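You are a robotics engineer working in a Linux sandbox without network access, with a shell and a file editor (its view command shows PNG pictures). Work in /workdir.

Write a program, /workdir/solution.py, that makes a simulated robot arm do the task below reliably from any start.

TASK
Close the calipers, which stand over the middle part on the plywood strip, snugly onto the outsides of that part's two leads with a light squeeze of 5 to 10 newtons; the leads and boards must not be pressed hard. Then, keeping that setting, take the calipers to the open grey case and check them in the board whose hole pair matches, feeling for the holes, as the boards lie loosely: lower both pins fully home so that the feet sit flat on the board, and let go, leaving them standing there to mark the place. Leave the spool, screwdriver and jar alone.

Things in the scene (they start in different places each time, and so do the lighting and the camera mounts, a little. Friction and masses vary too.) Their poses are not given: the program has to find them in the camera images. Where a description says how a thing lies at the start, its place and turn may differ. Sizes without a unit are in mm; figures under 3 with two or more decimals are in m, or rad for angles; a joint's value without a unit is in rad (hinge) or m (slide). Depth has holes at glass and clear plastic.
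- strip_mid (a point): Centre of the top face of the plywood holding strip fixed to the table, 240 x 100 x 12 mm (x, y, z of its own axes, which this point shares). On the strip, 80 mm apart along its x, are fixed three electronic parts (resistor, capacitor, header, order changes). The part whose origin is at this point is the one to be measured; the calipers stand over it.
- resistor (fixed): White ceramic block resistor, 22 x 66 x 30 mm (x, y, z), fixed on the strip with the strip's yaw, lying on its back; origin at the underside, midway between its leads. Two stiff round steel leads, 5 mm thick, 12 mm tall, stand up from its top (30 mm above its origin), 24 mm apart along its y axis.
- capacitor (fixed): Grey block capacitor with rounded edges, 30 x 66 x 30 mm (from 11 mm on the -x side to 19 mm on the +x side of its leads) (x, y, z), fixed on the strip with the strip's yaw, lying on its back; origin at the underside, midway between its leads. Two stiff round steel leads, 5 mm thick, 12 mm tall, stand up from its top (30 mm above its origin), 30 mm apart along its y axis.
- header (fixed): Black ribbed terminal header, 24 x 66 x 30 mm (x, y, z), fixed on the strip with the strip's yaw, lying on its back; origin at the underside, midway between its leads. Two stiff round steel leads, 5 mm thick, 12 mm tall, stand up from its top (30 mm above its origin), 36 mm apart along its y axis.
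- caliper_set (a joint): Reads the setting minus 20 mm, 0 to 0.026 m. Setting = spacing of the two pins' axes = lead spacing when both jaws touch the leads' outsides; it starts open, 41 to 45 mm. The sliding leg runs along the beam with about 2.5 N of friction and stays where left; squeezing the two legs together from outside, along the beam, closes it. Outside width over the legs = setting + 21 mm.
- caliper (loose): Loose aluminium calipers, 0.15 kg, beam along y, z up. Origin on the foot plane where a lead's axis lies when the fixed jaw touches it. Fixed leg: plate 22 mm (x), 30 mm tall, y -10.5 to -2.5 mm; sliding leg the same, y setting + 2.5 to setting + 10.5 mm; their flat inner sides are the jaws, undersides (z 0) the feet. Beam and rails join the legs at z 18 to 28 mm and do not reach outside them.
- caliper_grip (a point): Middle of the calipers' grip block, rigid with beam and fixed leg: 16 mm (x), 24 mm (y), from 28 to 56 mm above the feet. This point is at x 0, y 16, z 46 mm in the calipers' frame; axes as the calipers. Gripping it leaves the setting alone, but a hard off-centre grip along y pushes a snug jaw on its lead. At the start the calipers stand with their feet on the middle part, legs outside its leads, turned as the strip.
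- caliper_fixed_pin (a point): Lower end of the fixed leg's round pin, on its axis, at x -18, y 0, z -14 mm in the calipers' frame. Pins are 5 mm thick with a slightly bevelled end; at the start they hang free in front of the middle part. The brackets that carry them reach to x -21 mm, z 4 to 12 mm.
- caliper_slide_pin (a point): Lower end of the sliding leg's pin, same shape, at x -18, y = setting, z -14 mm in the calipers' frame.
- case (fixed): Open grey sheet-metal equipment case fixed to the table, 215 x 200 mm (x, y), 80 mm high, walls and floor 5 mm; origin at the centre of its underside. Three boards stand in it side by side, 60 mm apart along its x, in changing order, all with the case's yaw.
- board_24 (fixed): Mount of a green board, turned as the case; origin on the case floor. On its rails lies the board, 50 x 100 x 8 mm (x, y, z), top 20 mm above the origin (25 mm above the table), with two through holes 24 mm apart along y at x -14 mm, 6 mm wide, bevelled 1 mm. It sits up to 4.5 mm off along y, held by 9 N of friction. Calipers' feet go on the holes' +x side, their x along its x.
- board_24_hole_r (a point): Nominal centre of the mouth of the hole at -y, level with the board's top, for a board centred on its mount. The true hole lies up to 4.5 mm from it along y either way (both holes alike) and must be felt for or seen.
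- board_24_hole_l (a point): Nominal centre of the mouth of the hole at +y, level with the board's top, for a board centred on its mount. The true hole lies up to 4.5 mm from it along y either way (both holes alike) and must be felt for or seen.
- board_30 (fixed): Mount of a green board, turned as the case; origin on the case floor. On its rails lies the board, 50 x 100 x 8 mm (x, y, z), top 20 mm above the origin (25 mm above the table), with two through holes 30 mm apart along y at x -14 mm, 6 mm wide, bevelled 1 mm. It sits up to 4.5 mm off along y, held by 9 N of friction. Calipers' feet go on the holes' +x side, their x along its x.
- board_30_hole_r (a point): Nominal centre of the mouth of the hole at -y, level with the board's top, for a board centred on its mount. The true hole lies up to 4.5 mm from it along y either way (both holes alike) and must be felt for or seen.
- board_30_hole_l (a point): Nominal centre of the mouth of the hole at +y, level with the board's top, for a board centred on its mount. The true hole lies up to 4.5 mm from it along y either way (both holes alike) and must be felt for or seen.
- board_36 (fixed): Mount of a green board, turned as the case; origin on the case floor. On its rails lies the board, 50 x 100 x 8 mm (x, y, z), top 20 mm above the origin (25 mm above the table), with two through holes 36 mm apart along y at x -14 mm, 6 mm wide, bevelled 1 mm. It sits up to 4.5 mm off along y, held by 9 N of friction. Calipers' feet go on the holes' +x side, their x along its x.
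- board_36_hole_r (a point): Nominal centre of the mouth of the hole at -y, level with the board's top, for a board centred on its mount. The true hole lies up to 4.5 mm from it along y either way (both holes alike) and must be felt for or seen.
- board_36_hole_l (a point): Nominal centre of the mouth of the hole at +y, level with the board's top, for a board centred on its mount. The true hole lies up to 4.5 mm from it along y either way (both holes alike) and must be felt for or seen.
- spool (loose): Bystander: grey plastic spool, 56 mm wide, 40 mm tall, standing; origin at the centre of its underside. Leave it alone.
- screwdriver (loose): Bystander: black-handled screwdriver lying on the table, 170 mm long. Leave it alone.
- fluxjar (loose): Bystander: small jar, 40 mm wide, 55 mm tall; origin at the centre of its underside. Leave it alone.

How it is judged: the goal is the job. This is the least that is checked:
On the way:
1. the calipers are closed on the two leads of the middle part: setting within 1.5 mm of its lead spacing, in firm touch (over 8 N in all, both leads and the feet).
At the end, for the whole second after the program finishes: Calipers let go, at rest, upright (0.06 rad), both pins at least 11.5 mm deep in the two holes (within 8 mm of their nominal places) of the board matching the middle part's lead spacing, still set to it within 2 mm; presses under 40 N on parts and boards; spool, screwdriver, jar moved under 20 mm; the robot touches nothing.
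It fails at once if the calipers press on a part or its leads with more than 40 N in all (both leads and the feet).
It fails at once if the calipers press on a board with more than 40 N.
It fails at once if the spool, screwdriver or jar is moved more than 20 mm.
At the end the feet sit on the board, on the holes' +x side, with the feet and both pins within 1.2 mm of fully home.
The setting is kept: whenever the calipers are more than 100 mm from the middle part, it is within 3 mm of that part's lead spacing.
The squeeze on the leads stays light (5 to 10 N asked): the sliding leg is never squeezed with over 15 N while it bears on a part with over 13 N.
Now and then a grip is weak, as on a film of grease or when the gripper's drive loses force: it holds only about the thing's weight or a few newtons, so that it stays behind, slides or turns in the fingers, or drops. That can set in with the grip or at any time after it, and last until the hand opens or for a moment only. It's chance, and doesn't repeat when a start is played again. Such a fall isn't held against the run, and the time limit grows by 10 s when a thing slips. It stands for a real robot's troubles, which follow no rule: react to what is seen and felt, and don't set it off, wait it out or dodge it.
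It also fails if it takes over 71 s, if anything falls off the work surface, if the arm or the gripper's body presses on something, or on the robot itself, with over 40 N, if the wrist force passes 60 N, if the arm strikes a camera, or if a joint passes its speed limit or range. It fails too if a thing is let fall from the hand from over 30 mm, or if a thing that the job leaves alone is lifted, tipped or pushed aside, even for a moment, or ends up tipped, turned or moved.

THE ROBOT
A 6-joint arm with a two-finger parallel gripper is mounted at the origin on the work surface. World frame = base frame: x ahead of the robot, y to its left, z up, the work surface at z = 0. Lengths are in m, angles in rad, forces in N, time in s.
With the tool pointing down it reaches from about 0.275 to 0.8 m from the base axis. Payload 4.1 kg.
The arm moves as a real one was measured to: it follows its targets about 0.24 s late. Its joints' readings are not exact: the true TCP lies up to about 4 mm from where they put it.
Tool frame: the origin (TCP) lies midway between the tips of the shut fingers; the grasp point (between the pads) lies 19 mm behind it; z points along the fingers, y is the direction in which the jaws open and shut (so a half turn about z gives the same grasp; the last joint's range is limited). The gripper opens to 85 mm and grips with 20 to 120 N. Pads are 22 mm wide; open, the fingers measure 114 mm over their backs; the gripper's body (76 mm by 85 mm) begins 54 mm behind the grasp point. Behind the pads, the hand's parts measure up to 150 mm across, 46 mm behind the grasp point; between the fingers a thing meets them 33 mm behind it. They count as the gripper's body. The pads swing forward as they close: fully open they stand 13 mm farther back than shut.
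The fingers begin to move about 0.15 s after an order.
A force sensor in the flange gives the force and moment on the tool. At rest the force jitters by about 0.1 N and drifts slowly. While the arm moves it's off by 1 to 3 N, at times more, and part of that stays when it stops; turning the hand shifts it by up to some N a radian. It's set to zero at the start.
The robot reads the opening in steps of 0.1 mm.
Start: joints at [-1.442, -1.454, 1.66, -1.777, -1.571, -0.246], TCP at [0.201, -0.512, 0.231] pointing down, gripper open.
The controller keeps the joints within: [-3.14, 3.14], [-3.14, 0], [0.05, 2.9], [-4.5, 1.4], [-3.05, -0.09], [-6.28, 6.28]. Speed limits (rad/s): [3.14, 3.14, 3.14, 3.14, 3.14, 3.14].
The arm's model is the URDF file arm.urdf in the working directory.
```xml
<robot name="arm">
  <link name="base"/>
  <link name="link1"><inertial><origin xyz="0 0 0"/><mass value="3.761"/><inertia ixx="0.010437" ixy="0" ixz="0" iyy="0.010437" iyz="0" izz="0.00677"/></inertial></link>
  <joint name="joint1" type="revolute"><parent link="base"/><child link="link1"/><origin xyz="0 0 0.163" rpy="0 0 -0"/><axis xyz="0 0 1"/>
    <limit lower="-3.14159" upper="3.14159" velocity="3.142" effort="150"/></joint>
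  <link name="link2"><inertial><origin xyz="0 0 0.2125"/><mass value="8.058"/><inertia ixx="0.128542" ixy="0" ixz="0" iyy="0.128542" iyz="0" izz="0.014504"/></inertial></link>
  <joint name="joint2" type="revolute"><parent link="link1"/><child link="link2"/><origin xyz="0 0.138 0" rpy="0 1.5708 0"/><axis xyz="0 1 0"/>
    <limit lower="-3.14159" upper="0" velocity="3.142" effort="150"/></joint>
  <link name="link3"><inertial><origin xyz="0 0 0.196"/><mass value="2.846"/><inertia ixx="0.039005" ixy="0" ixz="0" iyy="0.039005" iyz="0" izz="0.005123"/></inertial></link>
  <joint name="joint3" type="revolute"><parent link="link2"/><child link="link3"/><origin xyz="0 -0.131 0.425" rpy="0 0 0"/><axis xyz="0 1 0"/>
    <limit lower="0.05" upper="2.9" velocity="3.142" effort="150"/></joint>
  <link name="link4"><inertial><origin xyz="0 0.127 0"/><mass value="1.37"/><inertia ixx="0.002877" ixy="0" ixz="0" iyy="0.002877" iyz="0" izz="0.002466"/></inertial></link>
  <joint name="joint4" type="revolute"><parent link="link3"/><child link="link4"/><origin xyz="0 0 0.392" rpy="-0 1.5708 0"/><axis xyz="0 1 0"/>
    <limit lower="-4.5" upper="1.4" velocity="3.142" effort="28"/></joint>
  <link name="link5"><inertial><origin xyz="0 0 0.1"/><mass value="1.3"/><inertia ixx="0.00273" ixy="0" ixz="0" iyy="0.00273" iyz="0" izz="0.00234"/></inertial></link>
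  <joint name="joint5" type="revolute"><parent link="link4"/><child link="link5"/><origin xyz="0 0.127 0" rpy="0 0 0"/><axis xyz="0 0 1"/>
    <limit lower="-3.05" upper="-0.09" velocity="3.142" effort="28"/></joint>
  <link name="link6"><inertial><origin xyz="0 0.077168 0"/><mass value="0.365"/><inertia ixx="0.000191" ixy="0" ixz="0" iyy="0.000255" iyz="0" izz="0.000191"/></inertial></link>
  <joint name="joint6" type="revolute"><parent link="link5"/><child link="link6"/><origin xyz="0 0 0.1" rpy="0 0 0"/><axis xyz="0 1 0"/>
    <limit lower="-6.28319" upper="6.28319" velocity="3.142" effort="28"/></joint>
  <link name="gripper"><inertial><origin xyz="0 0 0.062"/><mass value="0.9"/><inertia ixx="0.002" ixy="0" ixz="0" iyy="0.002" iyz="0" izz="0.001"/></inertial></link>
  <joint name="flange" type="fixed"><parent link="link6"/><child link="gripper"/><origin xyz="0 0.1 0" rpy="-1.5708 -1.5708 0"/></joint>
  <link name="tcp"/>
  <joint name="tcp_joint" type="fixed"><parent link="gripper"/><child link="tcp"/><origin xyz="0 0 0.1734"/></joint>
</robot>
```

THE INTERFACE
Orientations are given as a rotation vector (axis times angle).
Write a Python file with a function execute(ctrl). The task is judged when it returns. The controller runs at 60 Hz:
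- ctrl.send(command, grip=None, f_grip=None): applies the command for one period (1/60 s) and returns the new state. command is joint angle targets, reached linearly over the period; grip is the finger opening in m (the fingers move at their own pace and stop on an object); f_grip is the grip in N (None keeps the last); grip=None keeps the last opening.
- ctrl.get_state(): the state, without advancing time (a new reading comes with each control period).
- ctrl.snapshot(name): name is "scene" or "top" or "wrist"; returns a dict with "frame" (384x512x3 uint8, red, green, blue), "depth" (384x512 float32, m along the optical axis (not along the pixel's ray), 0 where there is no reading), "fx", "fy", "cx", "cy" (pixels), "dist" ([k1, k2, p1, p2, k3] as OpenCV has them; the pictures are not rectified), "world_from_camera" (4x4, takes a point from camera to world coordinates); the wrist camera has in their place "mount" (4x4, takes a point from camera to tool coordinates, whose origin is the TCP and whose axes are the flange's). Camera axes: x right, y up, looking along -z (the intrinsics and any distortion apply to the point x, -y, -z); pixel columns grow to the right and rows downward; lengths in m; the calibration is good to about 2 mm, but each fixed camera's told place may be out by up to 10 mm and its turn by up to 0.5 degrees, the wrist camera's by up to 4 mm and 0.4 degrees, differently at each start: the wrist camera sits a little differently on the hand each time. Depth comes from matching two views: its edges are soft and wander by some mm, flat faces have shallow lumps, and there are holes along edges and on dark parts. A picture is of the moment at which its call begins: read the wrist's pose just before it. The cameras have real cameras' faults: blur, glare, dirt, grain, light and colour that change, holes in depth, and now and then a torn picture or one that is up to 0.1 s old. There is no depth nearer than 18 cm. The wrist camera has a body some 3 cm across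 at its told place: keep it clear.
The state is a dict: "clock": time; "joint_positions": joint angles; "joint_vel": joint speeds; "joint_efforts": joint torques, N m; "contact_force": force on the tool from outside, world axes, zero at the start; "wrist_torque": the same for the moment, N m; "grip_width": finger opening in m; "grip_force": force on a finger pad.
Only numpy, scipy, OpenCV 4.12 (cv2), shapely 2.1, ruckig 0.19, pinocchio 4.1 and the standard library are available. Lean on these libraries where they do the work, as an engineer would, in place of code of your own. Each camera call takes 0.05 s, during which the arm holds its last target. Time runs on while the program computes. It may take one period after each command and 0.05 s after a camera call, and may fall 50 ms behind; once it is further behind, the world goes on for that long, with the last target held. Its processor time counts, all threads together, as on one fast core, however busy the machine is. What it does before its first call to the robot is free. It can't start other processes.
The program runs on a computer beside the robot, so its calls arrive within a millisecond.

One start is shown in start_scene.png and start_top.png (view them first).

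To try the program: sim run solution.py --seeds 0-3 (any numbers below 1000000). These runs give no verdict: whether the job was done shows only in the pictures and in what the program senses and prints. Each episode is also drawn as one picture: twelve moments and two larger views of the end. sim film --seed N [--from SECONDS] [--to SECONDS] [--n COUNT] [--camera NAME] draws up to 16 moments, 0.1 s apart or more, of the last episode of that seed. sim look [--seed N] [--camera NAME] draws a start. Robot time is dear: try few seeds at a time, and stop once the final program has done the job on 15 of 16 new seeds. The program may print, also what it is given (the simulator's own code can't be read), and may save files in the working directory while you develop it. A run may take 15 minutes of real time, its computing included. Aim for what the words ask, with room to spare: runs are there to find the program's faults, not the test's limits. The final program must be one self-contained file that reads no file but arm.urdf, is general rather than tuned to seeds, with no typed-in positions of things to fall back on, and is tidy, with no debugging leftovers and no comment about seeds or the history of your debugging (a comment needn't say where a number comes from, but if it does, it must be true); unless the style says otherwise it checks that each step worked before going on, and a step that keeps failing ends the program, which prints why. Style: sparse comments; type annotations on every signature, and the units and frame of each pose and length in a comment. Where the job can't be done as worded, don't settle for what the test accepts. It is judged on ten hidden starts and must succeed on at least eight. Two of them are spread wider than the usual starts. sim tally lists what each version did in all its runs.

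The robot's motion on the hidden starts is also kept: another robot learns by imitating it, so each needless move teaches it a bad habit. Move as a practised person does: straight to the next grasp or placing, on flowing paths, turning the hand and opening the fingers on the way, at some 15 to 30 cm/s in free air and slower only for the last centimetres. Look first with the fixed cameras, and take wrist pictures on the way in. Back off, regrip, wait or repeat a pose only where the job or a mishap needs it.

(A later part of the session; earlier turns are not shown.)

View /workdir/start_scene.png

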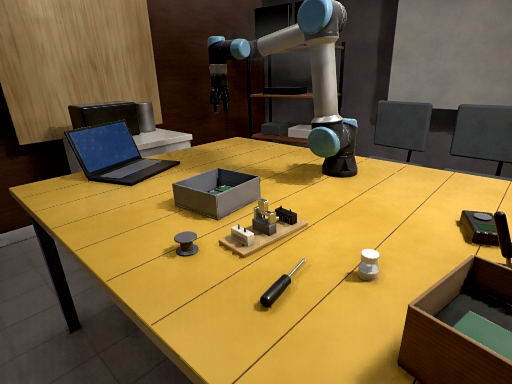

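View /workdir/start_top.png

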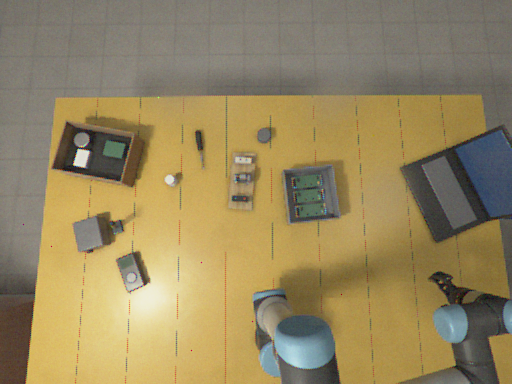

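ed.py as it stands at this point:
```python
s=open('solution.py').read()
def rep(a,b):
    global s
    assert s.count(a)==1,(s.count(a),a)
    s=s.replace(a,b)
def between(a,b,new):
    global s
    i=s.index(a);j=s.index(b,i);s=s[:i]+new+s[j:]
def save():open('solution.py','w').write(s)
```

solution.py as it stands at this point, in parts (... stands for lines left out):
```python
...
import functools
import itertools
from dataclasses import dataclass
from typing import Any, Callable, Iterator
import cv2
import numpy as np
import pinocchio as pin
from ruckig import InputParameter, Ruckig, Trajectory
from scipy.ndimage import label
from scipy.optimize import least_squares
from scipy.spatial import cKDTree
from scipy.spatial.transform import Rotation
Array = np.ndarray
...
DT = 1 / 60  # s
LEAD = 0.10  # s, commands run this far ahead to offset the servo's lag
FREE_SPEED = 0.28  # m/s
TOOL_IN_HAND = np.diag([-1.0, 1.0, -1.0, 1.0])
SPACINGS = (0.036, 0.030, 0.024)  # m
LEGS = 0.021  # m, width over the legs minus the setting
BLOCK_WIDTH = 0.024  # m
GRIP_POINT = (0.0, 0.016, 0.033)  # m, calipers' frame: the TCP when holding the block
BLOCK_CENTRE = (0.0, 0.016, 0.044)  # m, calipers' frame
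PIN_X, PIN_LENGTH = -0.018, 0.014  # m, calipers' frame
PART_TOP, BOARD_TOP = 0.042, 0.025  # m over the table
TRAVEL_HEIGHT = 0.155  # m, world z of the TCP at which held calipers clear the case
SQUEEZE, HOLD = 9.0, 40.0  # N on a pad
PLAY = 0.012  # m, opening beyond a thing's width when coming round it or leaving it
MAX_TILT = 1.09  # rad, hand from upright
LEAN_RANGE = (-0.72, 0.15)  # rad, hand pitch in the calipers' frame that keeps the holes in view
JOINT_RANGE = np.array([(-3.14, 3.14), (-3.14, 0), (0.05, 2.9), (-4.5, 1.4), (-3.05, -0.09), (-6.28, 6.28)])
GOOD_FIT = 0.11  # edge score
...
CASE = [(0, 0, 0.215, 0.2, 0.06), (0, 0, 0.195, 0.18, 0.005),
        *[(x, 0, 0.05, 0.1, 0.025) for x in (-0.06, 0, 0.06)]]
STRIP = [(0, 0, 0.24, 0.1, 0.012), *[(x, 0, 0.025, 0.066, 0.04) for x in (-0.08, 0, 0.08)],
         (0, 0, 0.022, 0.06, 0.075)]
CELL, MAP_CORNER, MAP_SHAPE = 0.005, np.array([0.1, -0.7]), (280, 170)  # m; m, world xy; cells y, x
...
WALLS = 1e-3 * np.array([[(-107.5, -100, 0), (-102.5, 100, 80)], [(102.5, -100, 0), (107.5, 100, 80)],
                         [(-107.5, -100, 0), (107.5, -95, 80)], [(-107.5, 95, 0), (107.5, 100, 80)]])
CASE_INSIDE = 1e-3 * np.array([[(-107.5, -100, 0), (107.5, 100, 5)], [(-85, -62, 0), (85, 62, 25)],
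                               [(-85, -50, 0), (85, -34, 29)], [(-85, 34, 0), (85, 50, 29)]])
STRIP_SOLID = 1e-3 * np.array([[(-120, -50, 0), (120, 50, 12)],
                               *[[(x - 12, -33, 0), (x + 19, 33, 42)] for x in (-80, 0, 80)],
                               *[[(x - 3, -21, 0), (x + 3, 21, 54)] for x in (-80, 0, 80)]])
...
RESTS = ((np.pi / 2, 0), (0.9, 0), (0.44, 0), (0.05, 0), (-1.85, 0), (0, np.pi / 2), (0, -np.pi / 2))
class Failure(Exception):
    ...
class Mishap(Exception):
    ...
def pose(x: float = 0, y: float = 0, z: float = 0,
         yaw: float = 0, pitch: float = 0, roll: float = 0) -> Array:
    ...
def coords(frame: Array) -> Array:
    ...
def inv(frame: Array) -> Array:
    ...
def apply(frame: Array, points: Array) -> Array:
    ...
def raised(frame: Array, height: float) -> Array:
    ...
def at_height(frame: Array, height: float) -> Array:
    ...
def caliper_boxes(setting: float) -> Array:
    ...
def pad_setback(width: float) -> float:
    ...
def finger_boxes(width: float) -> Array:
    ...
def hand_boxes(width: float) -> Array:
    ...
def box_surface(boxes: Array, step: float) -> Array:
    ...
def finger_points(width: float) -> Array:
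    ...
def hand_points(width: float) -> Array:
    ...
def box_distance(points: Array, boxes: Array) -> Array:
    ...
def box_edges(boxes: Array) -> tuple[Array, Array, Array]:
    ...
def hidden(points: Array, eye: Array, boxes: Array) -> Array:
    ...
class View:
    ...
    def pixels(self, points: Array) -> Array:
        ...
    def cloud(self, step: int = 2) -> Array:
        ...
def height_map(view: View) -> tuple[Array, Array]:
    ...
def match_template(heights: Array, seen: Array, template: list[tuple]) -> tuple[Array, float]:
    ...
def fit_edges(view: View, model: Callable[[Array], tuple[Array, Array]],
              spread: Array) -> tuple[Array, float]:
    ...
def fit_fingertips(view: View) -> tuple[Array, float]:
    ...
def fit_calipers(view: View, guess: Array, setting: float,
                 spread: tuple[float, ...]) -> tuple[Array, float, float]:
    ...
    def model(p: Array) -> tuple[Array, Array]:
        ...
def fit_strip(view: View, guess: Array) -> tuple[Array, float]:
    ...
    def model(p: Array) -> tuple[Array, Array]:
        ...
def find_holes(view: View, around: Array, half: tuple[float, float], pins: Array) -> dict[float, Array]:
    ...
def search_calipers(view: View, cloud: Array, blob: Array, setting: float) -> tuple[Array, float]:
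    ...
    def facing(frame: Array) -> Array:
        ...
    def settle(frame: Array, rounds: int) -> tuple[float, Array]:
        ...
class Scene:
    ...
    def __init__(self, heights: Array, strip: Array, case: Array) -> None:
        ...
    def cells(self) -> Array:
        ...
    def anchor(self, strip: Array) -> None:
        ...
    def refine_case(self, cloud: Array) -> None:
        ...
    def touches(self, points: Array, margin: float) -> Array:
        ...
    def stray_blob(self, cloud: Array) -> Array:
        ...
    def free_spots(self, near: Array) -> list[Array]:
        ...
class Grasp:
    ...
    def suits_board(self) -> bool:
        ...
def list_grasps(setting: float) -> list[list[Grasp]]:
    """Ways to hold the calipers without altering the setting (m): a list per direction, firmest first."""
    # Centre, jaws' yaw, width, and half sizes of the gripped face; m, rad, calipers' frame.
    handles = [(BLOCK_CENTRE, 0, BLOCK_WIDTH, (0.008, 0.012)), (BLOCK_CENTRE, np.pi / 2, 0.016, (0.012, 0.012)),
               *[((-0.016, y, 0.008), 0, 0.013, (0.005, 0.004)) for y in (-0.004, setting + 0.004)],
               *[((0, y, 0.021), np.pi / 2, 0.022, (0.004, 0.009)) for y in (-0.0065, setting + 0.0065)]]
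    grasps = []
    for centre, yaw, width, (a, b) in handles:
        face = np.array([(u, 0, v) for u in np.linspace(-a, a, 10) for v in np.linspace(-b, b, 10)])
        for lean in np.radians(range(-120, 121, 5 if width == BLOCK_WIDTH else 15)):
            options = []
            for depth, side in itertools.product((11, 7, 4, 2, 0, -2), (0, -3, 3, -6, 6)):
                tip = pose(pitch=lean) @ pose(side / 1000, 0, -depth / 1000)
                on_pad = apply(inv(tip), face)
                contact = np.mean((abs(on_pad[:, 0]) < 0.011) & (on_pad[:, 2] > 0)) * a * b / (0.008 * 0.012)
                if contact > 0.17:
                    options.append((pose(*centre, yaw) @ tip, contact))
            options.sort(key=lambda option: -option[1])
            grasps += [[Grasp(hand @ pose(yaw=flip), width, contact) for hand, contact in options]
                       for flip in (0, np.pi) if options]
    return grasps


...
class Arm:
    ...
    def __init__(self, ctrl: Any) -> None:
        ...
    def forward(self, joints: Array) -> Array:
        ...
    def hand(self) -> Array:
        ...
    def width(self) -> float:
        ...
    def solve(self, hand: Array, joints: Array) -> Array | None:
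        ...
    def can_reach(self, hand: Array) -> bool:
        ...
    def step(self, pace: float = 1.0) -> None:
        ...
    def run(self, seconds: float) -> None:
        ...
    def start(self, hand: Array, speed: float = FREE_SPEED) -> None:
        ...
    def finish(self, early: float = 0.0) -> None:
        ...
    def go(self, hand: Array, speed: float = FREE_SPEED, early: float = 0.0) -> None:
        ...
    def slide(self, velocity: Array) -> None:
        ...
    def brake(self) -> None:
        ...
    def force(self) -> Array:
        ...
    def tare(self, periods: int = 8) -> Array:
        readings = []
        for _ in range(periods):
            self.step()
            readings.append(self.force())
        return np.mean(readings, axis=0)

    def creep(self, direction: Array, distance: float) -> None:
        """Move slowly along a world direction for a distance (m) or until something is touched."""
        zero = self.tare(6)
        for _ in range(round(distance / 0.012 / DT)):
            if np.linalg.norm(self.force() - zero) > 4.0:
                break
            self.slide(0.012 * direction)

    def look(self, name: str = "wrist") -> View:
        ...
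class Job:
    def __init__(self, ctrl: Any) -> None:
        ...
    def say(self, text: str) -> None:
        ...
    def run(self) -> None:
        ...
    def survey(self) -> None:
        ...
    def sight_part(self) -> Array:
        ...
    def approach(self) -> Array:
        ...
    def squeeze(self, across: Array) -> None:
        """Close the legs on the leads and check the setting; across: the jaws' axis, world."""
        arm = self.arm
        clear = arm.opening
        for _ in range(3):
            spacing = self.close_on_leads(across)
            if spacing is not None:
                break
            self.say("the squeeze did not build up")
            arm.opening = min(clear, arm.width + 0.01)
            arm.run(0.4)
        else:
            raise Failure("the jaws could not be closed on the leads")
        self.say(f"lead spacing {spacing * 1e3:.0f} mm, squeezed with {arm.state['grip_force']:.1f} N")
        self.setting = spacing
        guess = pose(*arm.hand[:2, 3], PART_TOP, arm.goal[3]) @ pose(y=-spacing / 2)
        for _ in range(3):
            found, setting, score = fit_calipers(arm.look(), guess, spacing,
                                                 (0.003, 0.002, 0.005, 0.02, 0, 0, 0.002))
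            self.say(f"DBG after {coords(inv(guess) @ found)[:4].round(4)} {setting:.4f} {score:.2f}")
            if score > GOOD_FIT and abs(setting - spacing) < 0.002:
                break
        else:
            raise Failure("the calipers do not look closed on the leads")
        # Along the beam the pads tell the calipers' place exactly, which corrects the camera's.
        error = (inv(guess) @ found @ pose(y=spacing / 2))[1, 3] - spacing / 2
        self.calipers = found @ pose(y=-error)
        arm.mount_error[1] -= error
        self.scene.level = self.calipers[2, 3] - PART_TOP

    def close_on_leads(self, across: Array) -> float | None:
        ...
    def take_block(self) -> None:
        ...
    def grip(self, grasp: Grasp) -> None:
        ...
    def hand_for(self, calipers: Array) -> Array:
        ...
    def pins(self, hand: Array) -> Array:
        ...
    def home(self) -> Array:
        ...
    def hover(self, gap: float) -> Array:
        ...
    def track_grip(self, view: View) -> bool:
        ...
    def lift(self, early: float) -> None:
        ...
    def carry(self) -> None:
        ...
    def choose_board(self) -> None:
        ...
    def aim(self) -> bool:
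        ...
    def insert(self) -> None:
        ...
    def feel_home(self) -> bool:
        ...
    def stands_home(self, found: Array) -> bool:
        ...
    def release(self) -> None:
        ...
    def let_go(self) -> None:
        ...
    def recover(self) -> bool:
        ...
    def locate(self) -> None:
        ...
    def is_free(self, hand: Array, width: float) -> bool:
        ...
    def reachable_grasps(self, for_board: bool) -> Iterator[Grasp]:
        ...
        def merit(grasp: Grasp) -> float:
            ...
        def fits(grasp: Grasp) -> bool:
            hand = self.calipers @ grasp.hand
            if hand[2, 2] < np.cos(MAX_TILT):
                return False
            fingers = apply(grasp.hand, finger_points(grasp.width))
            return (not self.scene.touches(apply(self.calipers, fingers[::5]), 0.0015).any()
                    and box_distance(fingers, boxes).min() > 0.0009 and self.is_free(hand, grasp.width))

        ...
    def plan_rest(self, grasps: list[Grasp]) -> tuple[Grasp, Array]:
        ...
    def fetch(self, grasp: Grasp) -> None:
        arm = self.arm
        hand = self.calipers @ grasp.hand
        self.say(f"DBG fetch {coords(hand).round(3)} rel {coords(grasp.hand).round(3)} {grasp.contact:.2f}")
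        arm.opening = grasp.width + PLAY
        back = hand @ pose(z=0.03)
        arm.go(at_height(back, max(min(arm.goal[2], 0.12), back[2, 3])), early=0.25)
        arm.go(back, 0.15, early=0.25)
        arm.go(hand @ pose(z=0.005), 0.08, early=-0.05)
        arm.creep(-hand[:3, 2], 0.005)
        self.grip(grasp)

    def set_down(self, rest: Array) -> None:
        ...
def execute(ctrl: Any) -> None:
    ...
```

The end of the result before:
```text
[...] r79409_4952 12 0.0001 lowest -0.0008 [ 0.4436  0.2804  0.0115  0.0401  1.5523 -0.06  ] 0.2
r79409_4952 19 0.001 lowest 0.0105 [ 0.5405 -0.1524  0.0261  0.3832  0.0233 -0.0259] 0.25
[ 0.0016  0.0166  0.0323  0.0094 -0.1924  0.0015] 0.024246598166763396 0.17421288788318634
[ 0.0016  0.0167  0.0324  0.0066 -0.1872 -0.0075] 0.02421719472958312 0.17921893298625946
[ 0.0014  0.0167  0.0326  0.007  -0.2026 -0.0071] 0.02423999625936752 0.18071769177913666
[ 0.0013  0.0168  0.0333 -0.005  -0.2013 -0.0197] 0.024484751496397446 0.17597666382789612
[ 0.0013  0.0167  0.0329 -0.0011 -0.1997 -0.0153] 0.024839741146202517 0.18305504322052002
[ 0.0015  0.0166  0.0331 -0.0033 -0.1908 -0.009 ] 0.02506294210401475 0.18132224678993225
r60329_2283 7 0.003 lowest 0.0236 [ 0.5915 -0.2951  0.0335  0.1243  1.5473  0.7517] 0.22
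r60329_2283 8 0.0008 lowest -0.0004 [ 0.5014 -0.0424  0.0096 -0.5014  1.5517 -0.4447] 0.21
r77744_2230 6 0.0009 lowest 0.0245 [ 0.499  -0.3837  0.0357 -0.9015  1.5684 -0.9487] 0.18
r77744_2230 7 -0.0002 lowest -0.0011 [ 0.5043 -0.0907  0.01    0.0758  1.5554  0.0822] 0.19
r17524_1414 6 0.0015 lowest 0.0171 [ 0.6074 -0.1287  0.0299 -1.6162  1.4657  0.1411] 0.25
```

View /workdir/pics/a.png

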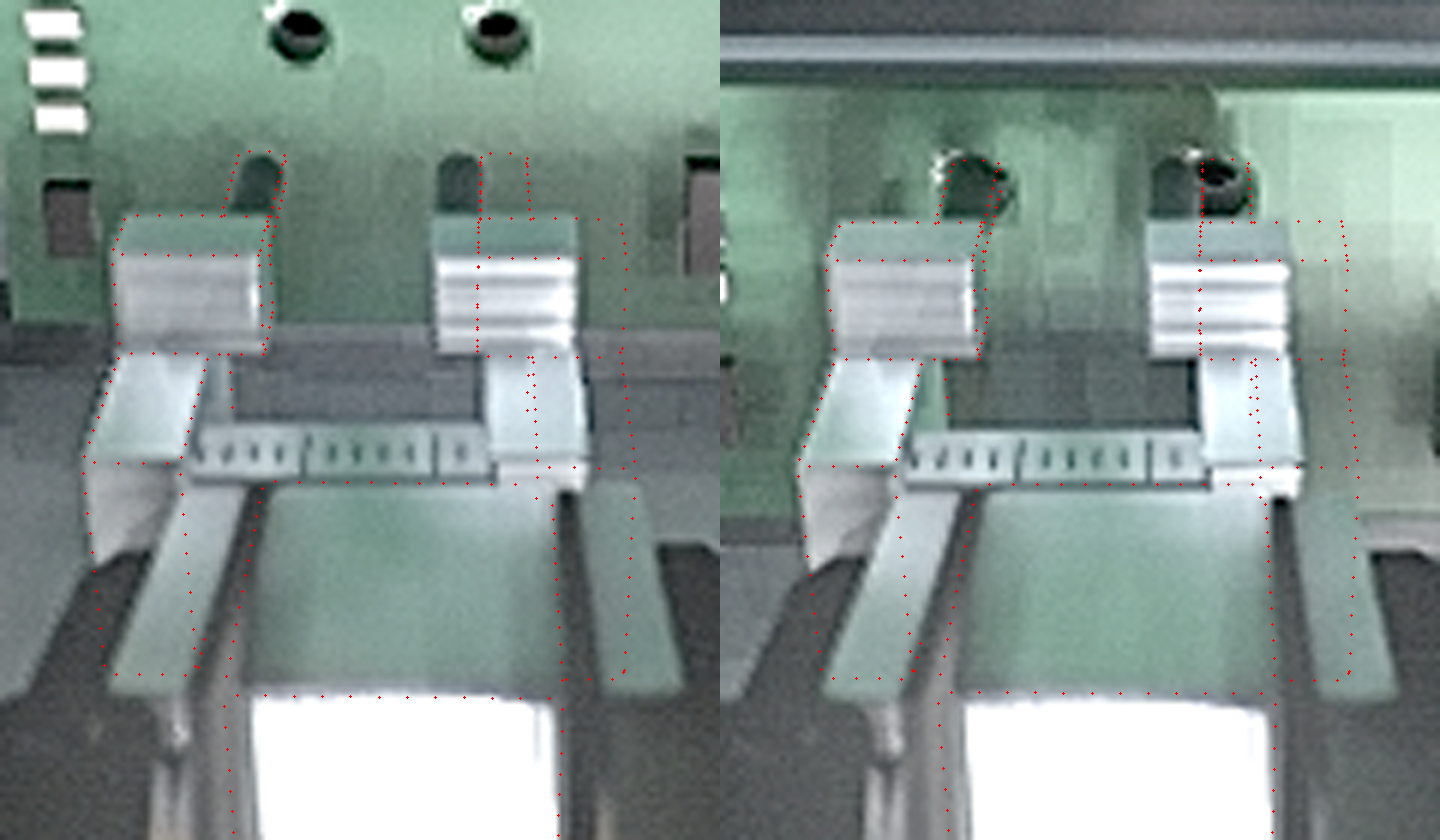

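```bash
cd /workdir; python3 - <<'E'
from ed import *
rep("GRIP_POINT = (0.0, 0.016, 0.033)","GRIP_POINT = (0.0, 0.016, 0.035)")
rep("(11, 7, 4, 2, 0, -2)","(9, 6, 4, 2, 0, -2)")
rep('''            return (not self.scene.touches(apply(self.calipers, fingers[::5]), 0.0015).any()
                    and box_distance(fingers, boxes).min() > 0.0009 and self.is_free(hand, grasp.width))
''','''            if self.scene.touches(apply(self.calipers, fingers[::5]), 0.0015).any():
                return False
            # A finger closing on the block must not brush the sliding leg.
            clearance = 0.003 if grasp.width == BLOCK_WIDTH else 0.0009  # m
            return (box_distance(fingers, boxes[:4]).min() > 0.0009
                    and box_distance(fingers, boxes[4:]).min() > clearance and self.is_free(hand, grasp.width))
''')
between("    def creep(","    def look(",'''    def creep(self, direction: Array, distance: float) -> bool:
        """Move slowly along a world direction for a distance (m); stops and tells if it touches."""
        zero = self.tare(6)
        for travelled in np.arange(0, distance + 0.002, 0.012 * DT):
            if np.linalg.norm(self.force() - zero) > 4.0:
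                return True
            self.slide(0.012 * direction * (travelled < distance))
        return False

''')
between("        back = hand @ pose(z=0.03)\n        arm.go(at_height(back","        self.grip(grasp)",'''        if abs(coords(hand) - arm.goal).max() > 0.02 or np.linalg.norm(hand[:3, 3] - arm.goal[:3]) > 0.004:
            back = hand @ pose(z=0.03)
            arm.go(at_height(back, max(min(arm.goal[2], 0.12), back[2, 3])), early=0.25)
            arm.go(back, 0.15, early=0.25)
            arm.go(hand @ pose(z=0.005), 0.08, early=-0.05)
            if arm.creep(-hand[:3, 2], 0.005):
                arm.go(pose(*arm.goal) @ pose(z=0.004))
''')
rep("self.scene.level = self.calipers[2, 3] - PART_TOP","self.scene.level = self.calipers[2, 3] - PART_TOP")
rep("range(5):\n            try","range(6):\n            try")
save()
E
cat solution.py harness.txt > t.py; sim run t.py --seeds 30-37 | grep -v -E "misfit|close|pair|drawn"
```

```text
seed 30: ran (16.62 s, 0.23 s of it while the program computed)
  peaks (forces smoothed over 0.04 s; joint_speed as a share of its limit): {'wrist_N': 9.74, 'joint_speed': 0.45}
  printed:
      0.3 s  DBG fingers [-0.0047 -0.0012 -0.0007] 0.29
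      3.9 s  DBG rise 0.0013 set 0.0430 0.18 strip [-0.0002  0.0101] 0.28 br 43
      7.2 s  lead spacing 30 mm, squeezed with 8.7 N
      7.2 s  DBG after [-0.0001  0.0004  0.0009 -0.0019] 0.0296 0.17
     11.2 s  DBG grip [ 0.0001 -0.0007 -0.0008 -0.0066 -0.0009 -0.0027] 0.18 pad 40
     11.2 s  DBG trim [-0.0002 -0.0005 -0.0055]
     11.2 s  DBG holes [-0.0003  0.0004  0.0008]
     13.9 s  DBG home gap 0.0001 peak [ 2.3  2.2 11. ] search 0.00 off [0.0004 0.    ]
     15.3 s  DBG end [-0.0002 -0.0007 -0.0005 -0.0214  0.0263 -0.0112] 0.20
     15.3 s  done: the calipers stand in the matching board
    d/r85423_882.pkl
seed 31: ran (17.27 s, 0.14 s of it while the program computed)
  peaks (forces smoothed over 0.04 s; joint_speed as a share of its limit): {'wrist_N': 7.18, 'joint_speed': 0.44}
  printed:
      0.2 s  DBG fingers [-0.0002 -0.004  -0.0029] 0.32
      3.8 s  DBG rise 0.0020 set 0.0441 0.16 strip [-0.0006  0.0072] 0.29 br 43
      7.4 s  lead spacing 30 mm, squeezed with 8.8 N
      7.4 s  DBG after [-0.0001  0.0002 -0.0004  0.0028] 0.0300 0.18
     11.9 s  DBG grip [ 0.0002  0.0001 -0.0006  0.0115 -0.0026  0.0007] 0.23 pad 40
     11.9 s  DBG trim [-0.0001 -0.0001  0.0027]
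     11.9 s  DBG holes [-0.0002  0.0007  0.0074]
     14.6 s  DBG home gap 0.0006 peak [1.5 2.  8.5] search 0.00 off [ 0.0003 -0.0002]
     15.9 s  DBG end [ 0.0004  0.     -0.0004 -0.0011  0.0077  0.0024] 0.23
     15.9 s  done: the calipers stand in the matching board
    d/r7187_926.pkl
seed 32: ran (19.3 s, 0.15 s of it while the program computed)
  peaks (forces smoothed over 0.04 s; joint_speed as a share of its limit): {'wrist_N': 8.76, 'joint_speed': 0.48}
  printed:
      0.2 s  DBG fingers [-0.0019 -0.0006 -0.0041] 0.27
      4.2 s  DBG rise 0.0018 set 0.0452 0.17 strip [ 0.0003 -0.0053] 0.25 br 37
      8.7 s  lead spacing 24 mm, squeezed with 8.8 N
      8.7 s  DBG after [-0.0006  0.0002 -0.0001 -0.0007] 0.0241 0.21
     13.8 s  DBG grip [-0.     -0.0001  0.0005 -0.0025 -0.007  -0.0044] 0.25 pad 40
     13.8 s  DBG trim [-0.     0.    -0.004]
     13.8 s  DBG holes [0.0003 0.     0.0013]
     16.6 s  DBG home gap -0.0002 peak [ 0.6  2.  10.9] search 0.00 off [ 0.0001 -0.0004]
     17.9 s  DBG end [-0.0006 -0.0011  0.0009 -0.0095  0.0275 -0.0128] 0.25
     17.9 s  done: the calipers stand in the matching board
    d/r10152_1047.pkl
seed 33: ran (17.67 s, 0.17 s of it while the program computed)
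  peaks (forces smoothed over 0.04 s; joint_speed as a share of its limit): {'wrist_N': 7.87, 'joint_speed': 0.43}
  printed:
      0.2 s  DBG fingers [ 0.0013 -0.0012 -0.002 ] 0.31
      4.3 s  DBG rise -0.0031 set 0.0455 0.18 strip [-0.0009  0.0242] 0.29 br 55
      8.0 s  lead spacing 30 mm, squeezed with 8.9 N
      8.0 s  DBG after [-0.0004  0.0003 -0.0001  0.0026] 0.0298 0.19
     12.2 s  DBG grip [ 0.     -0.0002  0.0003 -0.0006 -0.0047 -0.0003] 0.22 pad 41
     12.2 s  DBG trim [-0.     -0.0001 -0.0008]
     12.2 s  DBG holes [0.0003 0.0008 0.0016]
     15.0 s  DBG home gap -0.0003 peak [1.8 0.9 9. ] search 0.00 off [ 0.0004 -0.0002]
     16.3 s  DBG end [ 0.0004 -0.0005 -0.0003 -0.0077  0.004  -0.0001] 0.22
     16.3 s  done: the calipers stand in the matching board
    d/r80050_948.pkl
seed 34: ran (17.84 s, 0.09 s of it while the program computed)
  peaks (forces smoothed over 0.04 s; joint_speed as a share of its limit): {'wrist_N': 11.53, 'joint_speed': 0.46}
  printed:
      0.1 s  DBG fingers [-0.0048  0.0005 -0.0025] 0.29
      3.8 s  DBG rise 0.0022 set 0.0420 0.18 strip [0.001  0.0237] 0.21 br 35
      7.9 s  lead spacing 24 mm, squeezed with 8.9 N
      7.9 s  DBG after [-0.0007  0.0001  0.0016  0.0003] 0.0237 0.21
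     12.4 s  DBG grip [ 0.0002  0.     -0.0007 -0.0021 -0.0012  0.0003] 0.24 pad 40
     12.4 s  DBG trim [-0.      0.0001 -0.0009]
     12.4 s  DBG holes [-0.0011 -0.0002  0.0016]
     15.2 s  DBG home gap -0.0003 peak [ 2.   2.3 12.8] search 0.00 off [ 0.0002 -0.0003]
     16.5 s  DBG end [ 0.     -0.0002 -0.0005 -0.0056  0.0261 -0.0053] 0.24
     16.5 s  done: the calipers stand in the matching board
    d/r17618_963.pkl
seed 35: ran (16.83 s, 0.13 s of it while the program computed)
  peaks (forces smoothed over 0.04 s; joint_speed as a share of its limit): {'wrist_N': 8.91, 'joint_speed': 0.39}
  printed:
      0.2 s  DBG fingers [-0.0052 -0.002   0.0008] 0.28
      3.9 s  DBG rise 0.0018 set 0.0413 0.19 strip [ 0.0002 -0.0124] 0.31 br 40
      7.4 s  lead spacing 30 mm, squeezed with 8.9 N
      7.4 s  DBG after [-0.0001  0.0001  0.002   0.0043] 0.0298 0.18
     11.4 s  DBG grip [ 0.0002 -0.0006 -0.0002 -0.0104 -0.0106 -0.0113] 0.24 pad 40
     11.4 s  DBG trim [-0.0002 -0.0004 -0.0048]
     11.4 s  DBG holes [-0.001   0.0001 -0.0004]
     14.2 s  DBG home gap -0.0004 peak [ 1.7  1.6 10. ] search 0.00 off [ 0.0003 -0.0001]
     15.5 s  DBG end [ 0.0005 -0.0005 -0.0004 -0.0094 -0.0053  0.0027] 0.24
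     15.5 s  done: the calipers stand in the matching board
    d/r99934_900.pkl
seed 36: ran (17.94 s, 0.12 s of it while the program computed)
  peaks (forces smoothed over 0.04 s; joint_speed as a share of its limit): {'wrist_N': 9.51, 'joint_speed': 0.45}
  printed:
      0.2 s  DBG fingers [-0.0019 -0.0026 -0.0004] 0.30
      4.2 s  DBG rise 0.0029 set 0.0434 0.21 strip [-0.001  -0.0081] 0.27 br 46
      7.3 s  lead spacing 36 mm, squeezed with 8.9 N
      7.3 s  DBG after [0.0001 0.0004 0.0015 0.0019] 0.0357 0.19
     12.4 s  DBG grip [-0.     -0.0003 -0.0007  0.0084  0.0233  0.0033] 0.21 pad 42
     12.4 s  DBG trim [ 0.0003 -0.0005 -0.0003]
     12.4 s  DBG holes [-0.0005 -0.0001  0.0045]
     15.3 s  DBG home gap -0.0008 peak [ 0.9  2.  11.2] search 0.00 off [ 0.0004 -0.0003]
     16.6 s  DBG end [-0.0001 -0.0006 -0.0016  0.0014  0.008  -0.0089] 0.24
     16.6 s  done: the calipers stand in the matching board
    d/r96648_967.pkl
seed 37: ran (18.22 s, 0.12 s of it while the program computed)
  peaks (forces smoothed over 0.04 s; joint_speed as a share of its limit): {'wrist_N': 8.33, 'joint_speed': 0.45}
  printed:
      0.2 s  DBG fingers [-0.0035 -0.0001  0.0003] 0.29
      4.0 s  DBG rise 0.0022 set 0.0439 0.19 strip [ 0.0013 -0.0008] 0.25 br 50
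      8.5 s  lead spacing 24 mm, squeezed with 8.9 N
      8.5 s  DBG after [ 0.      0.0002  0.0009 -0.0044] 0.0237 0.23
     12.8 s  DBG grip [-0.0004  0.0001  0.0011  0.0046 -0.0068 -0.003 ] 0.26 pad 40
     12.8 s  DBG trim [-0.0002 -0.0001  0.0027]
     12.8 s  DBG holes [-0.0001  0.0003 -0.0065]
     15.5 s  DBG home gap 0.0003 peak [1.2 0.8 9.1] search 0.00 off [ 0.0004 -0.0001]
     16.9 s  DBG end [ 0.0005 -0.0004 -0.0004 -0.0047  0.0011 -0.0032] 0.24
     16.9 s  done: the calipers stand in the matching board
    d/r14104_984.pkl
8 run
```

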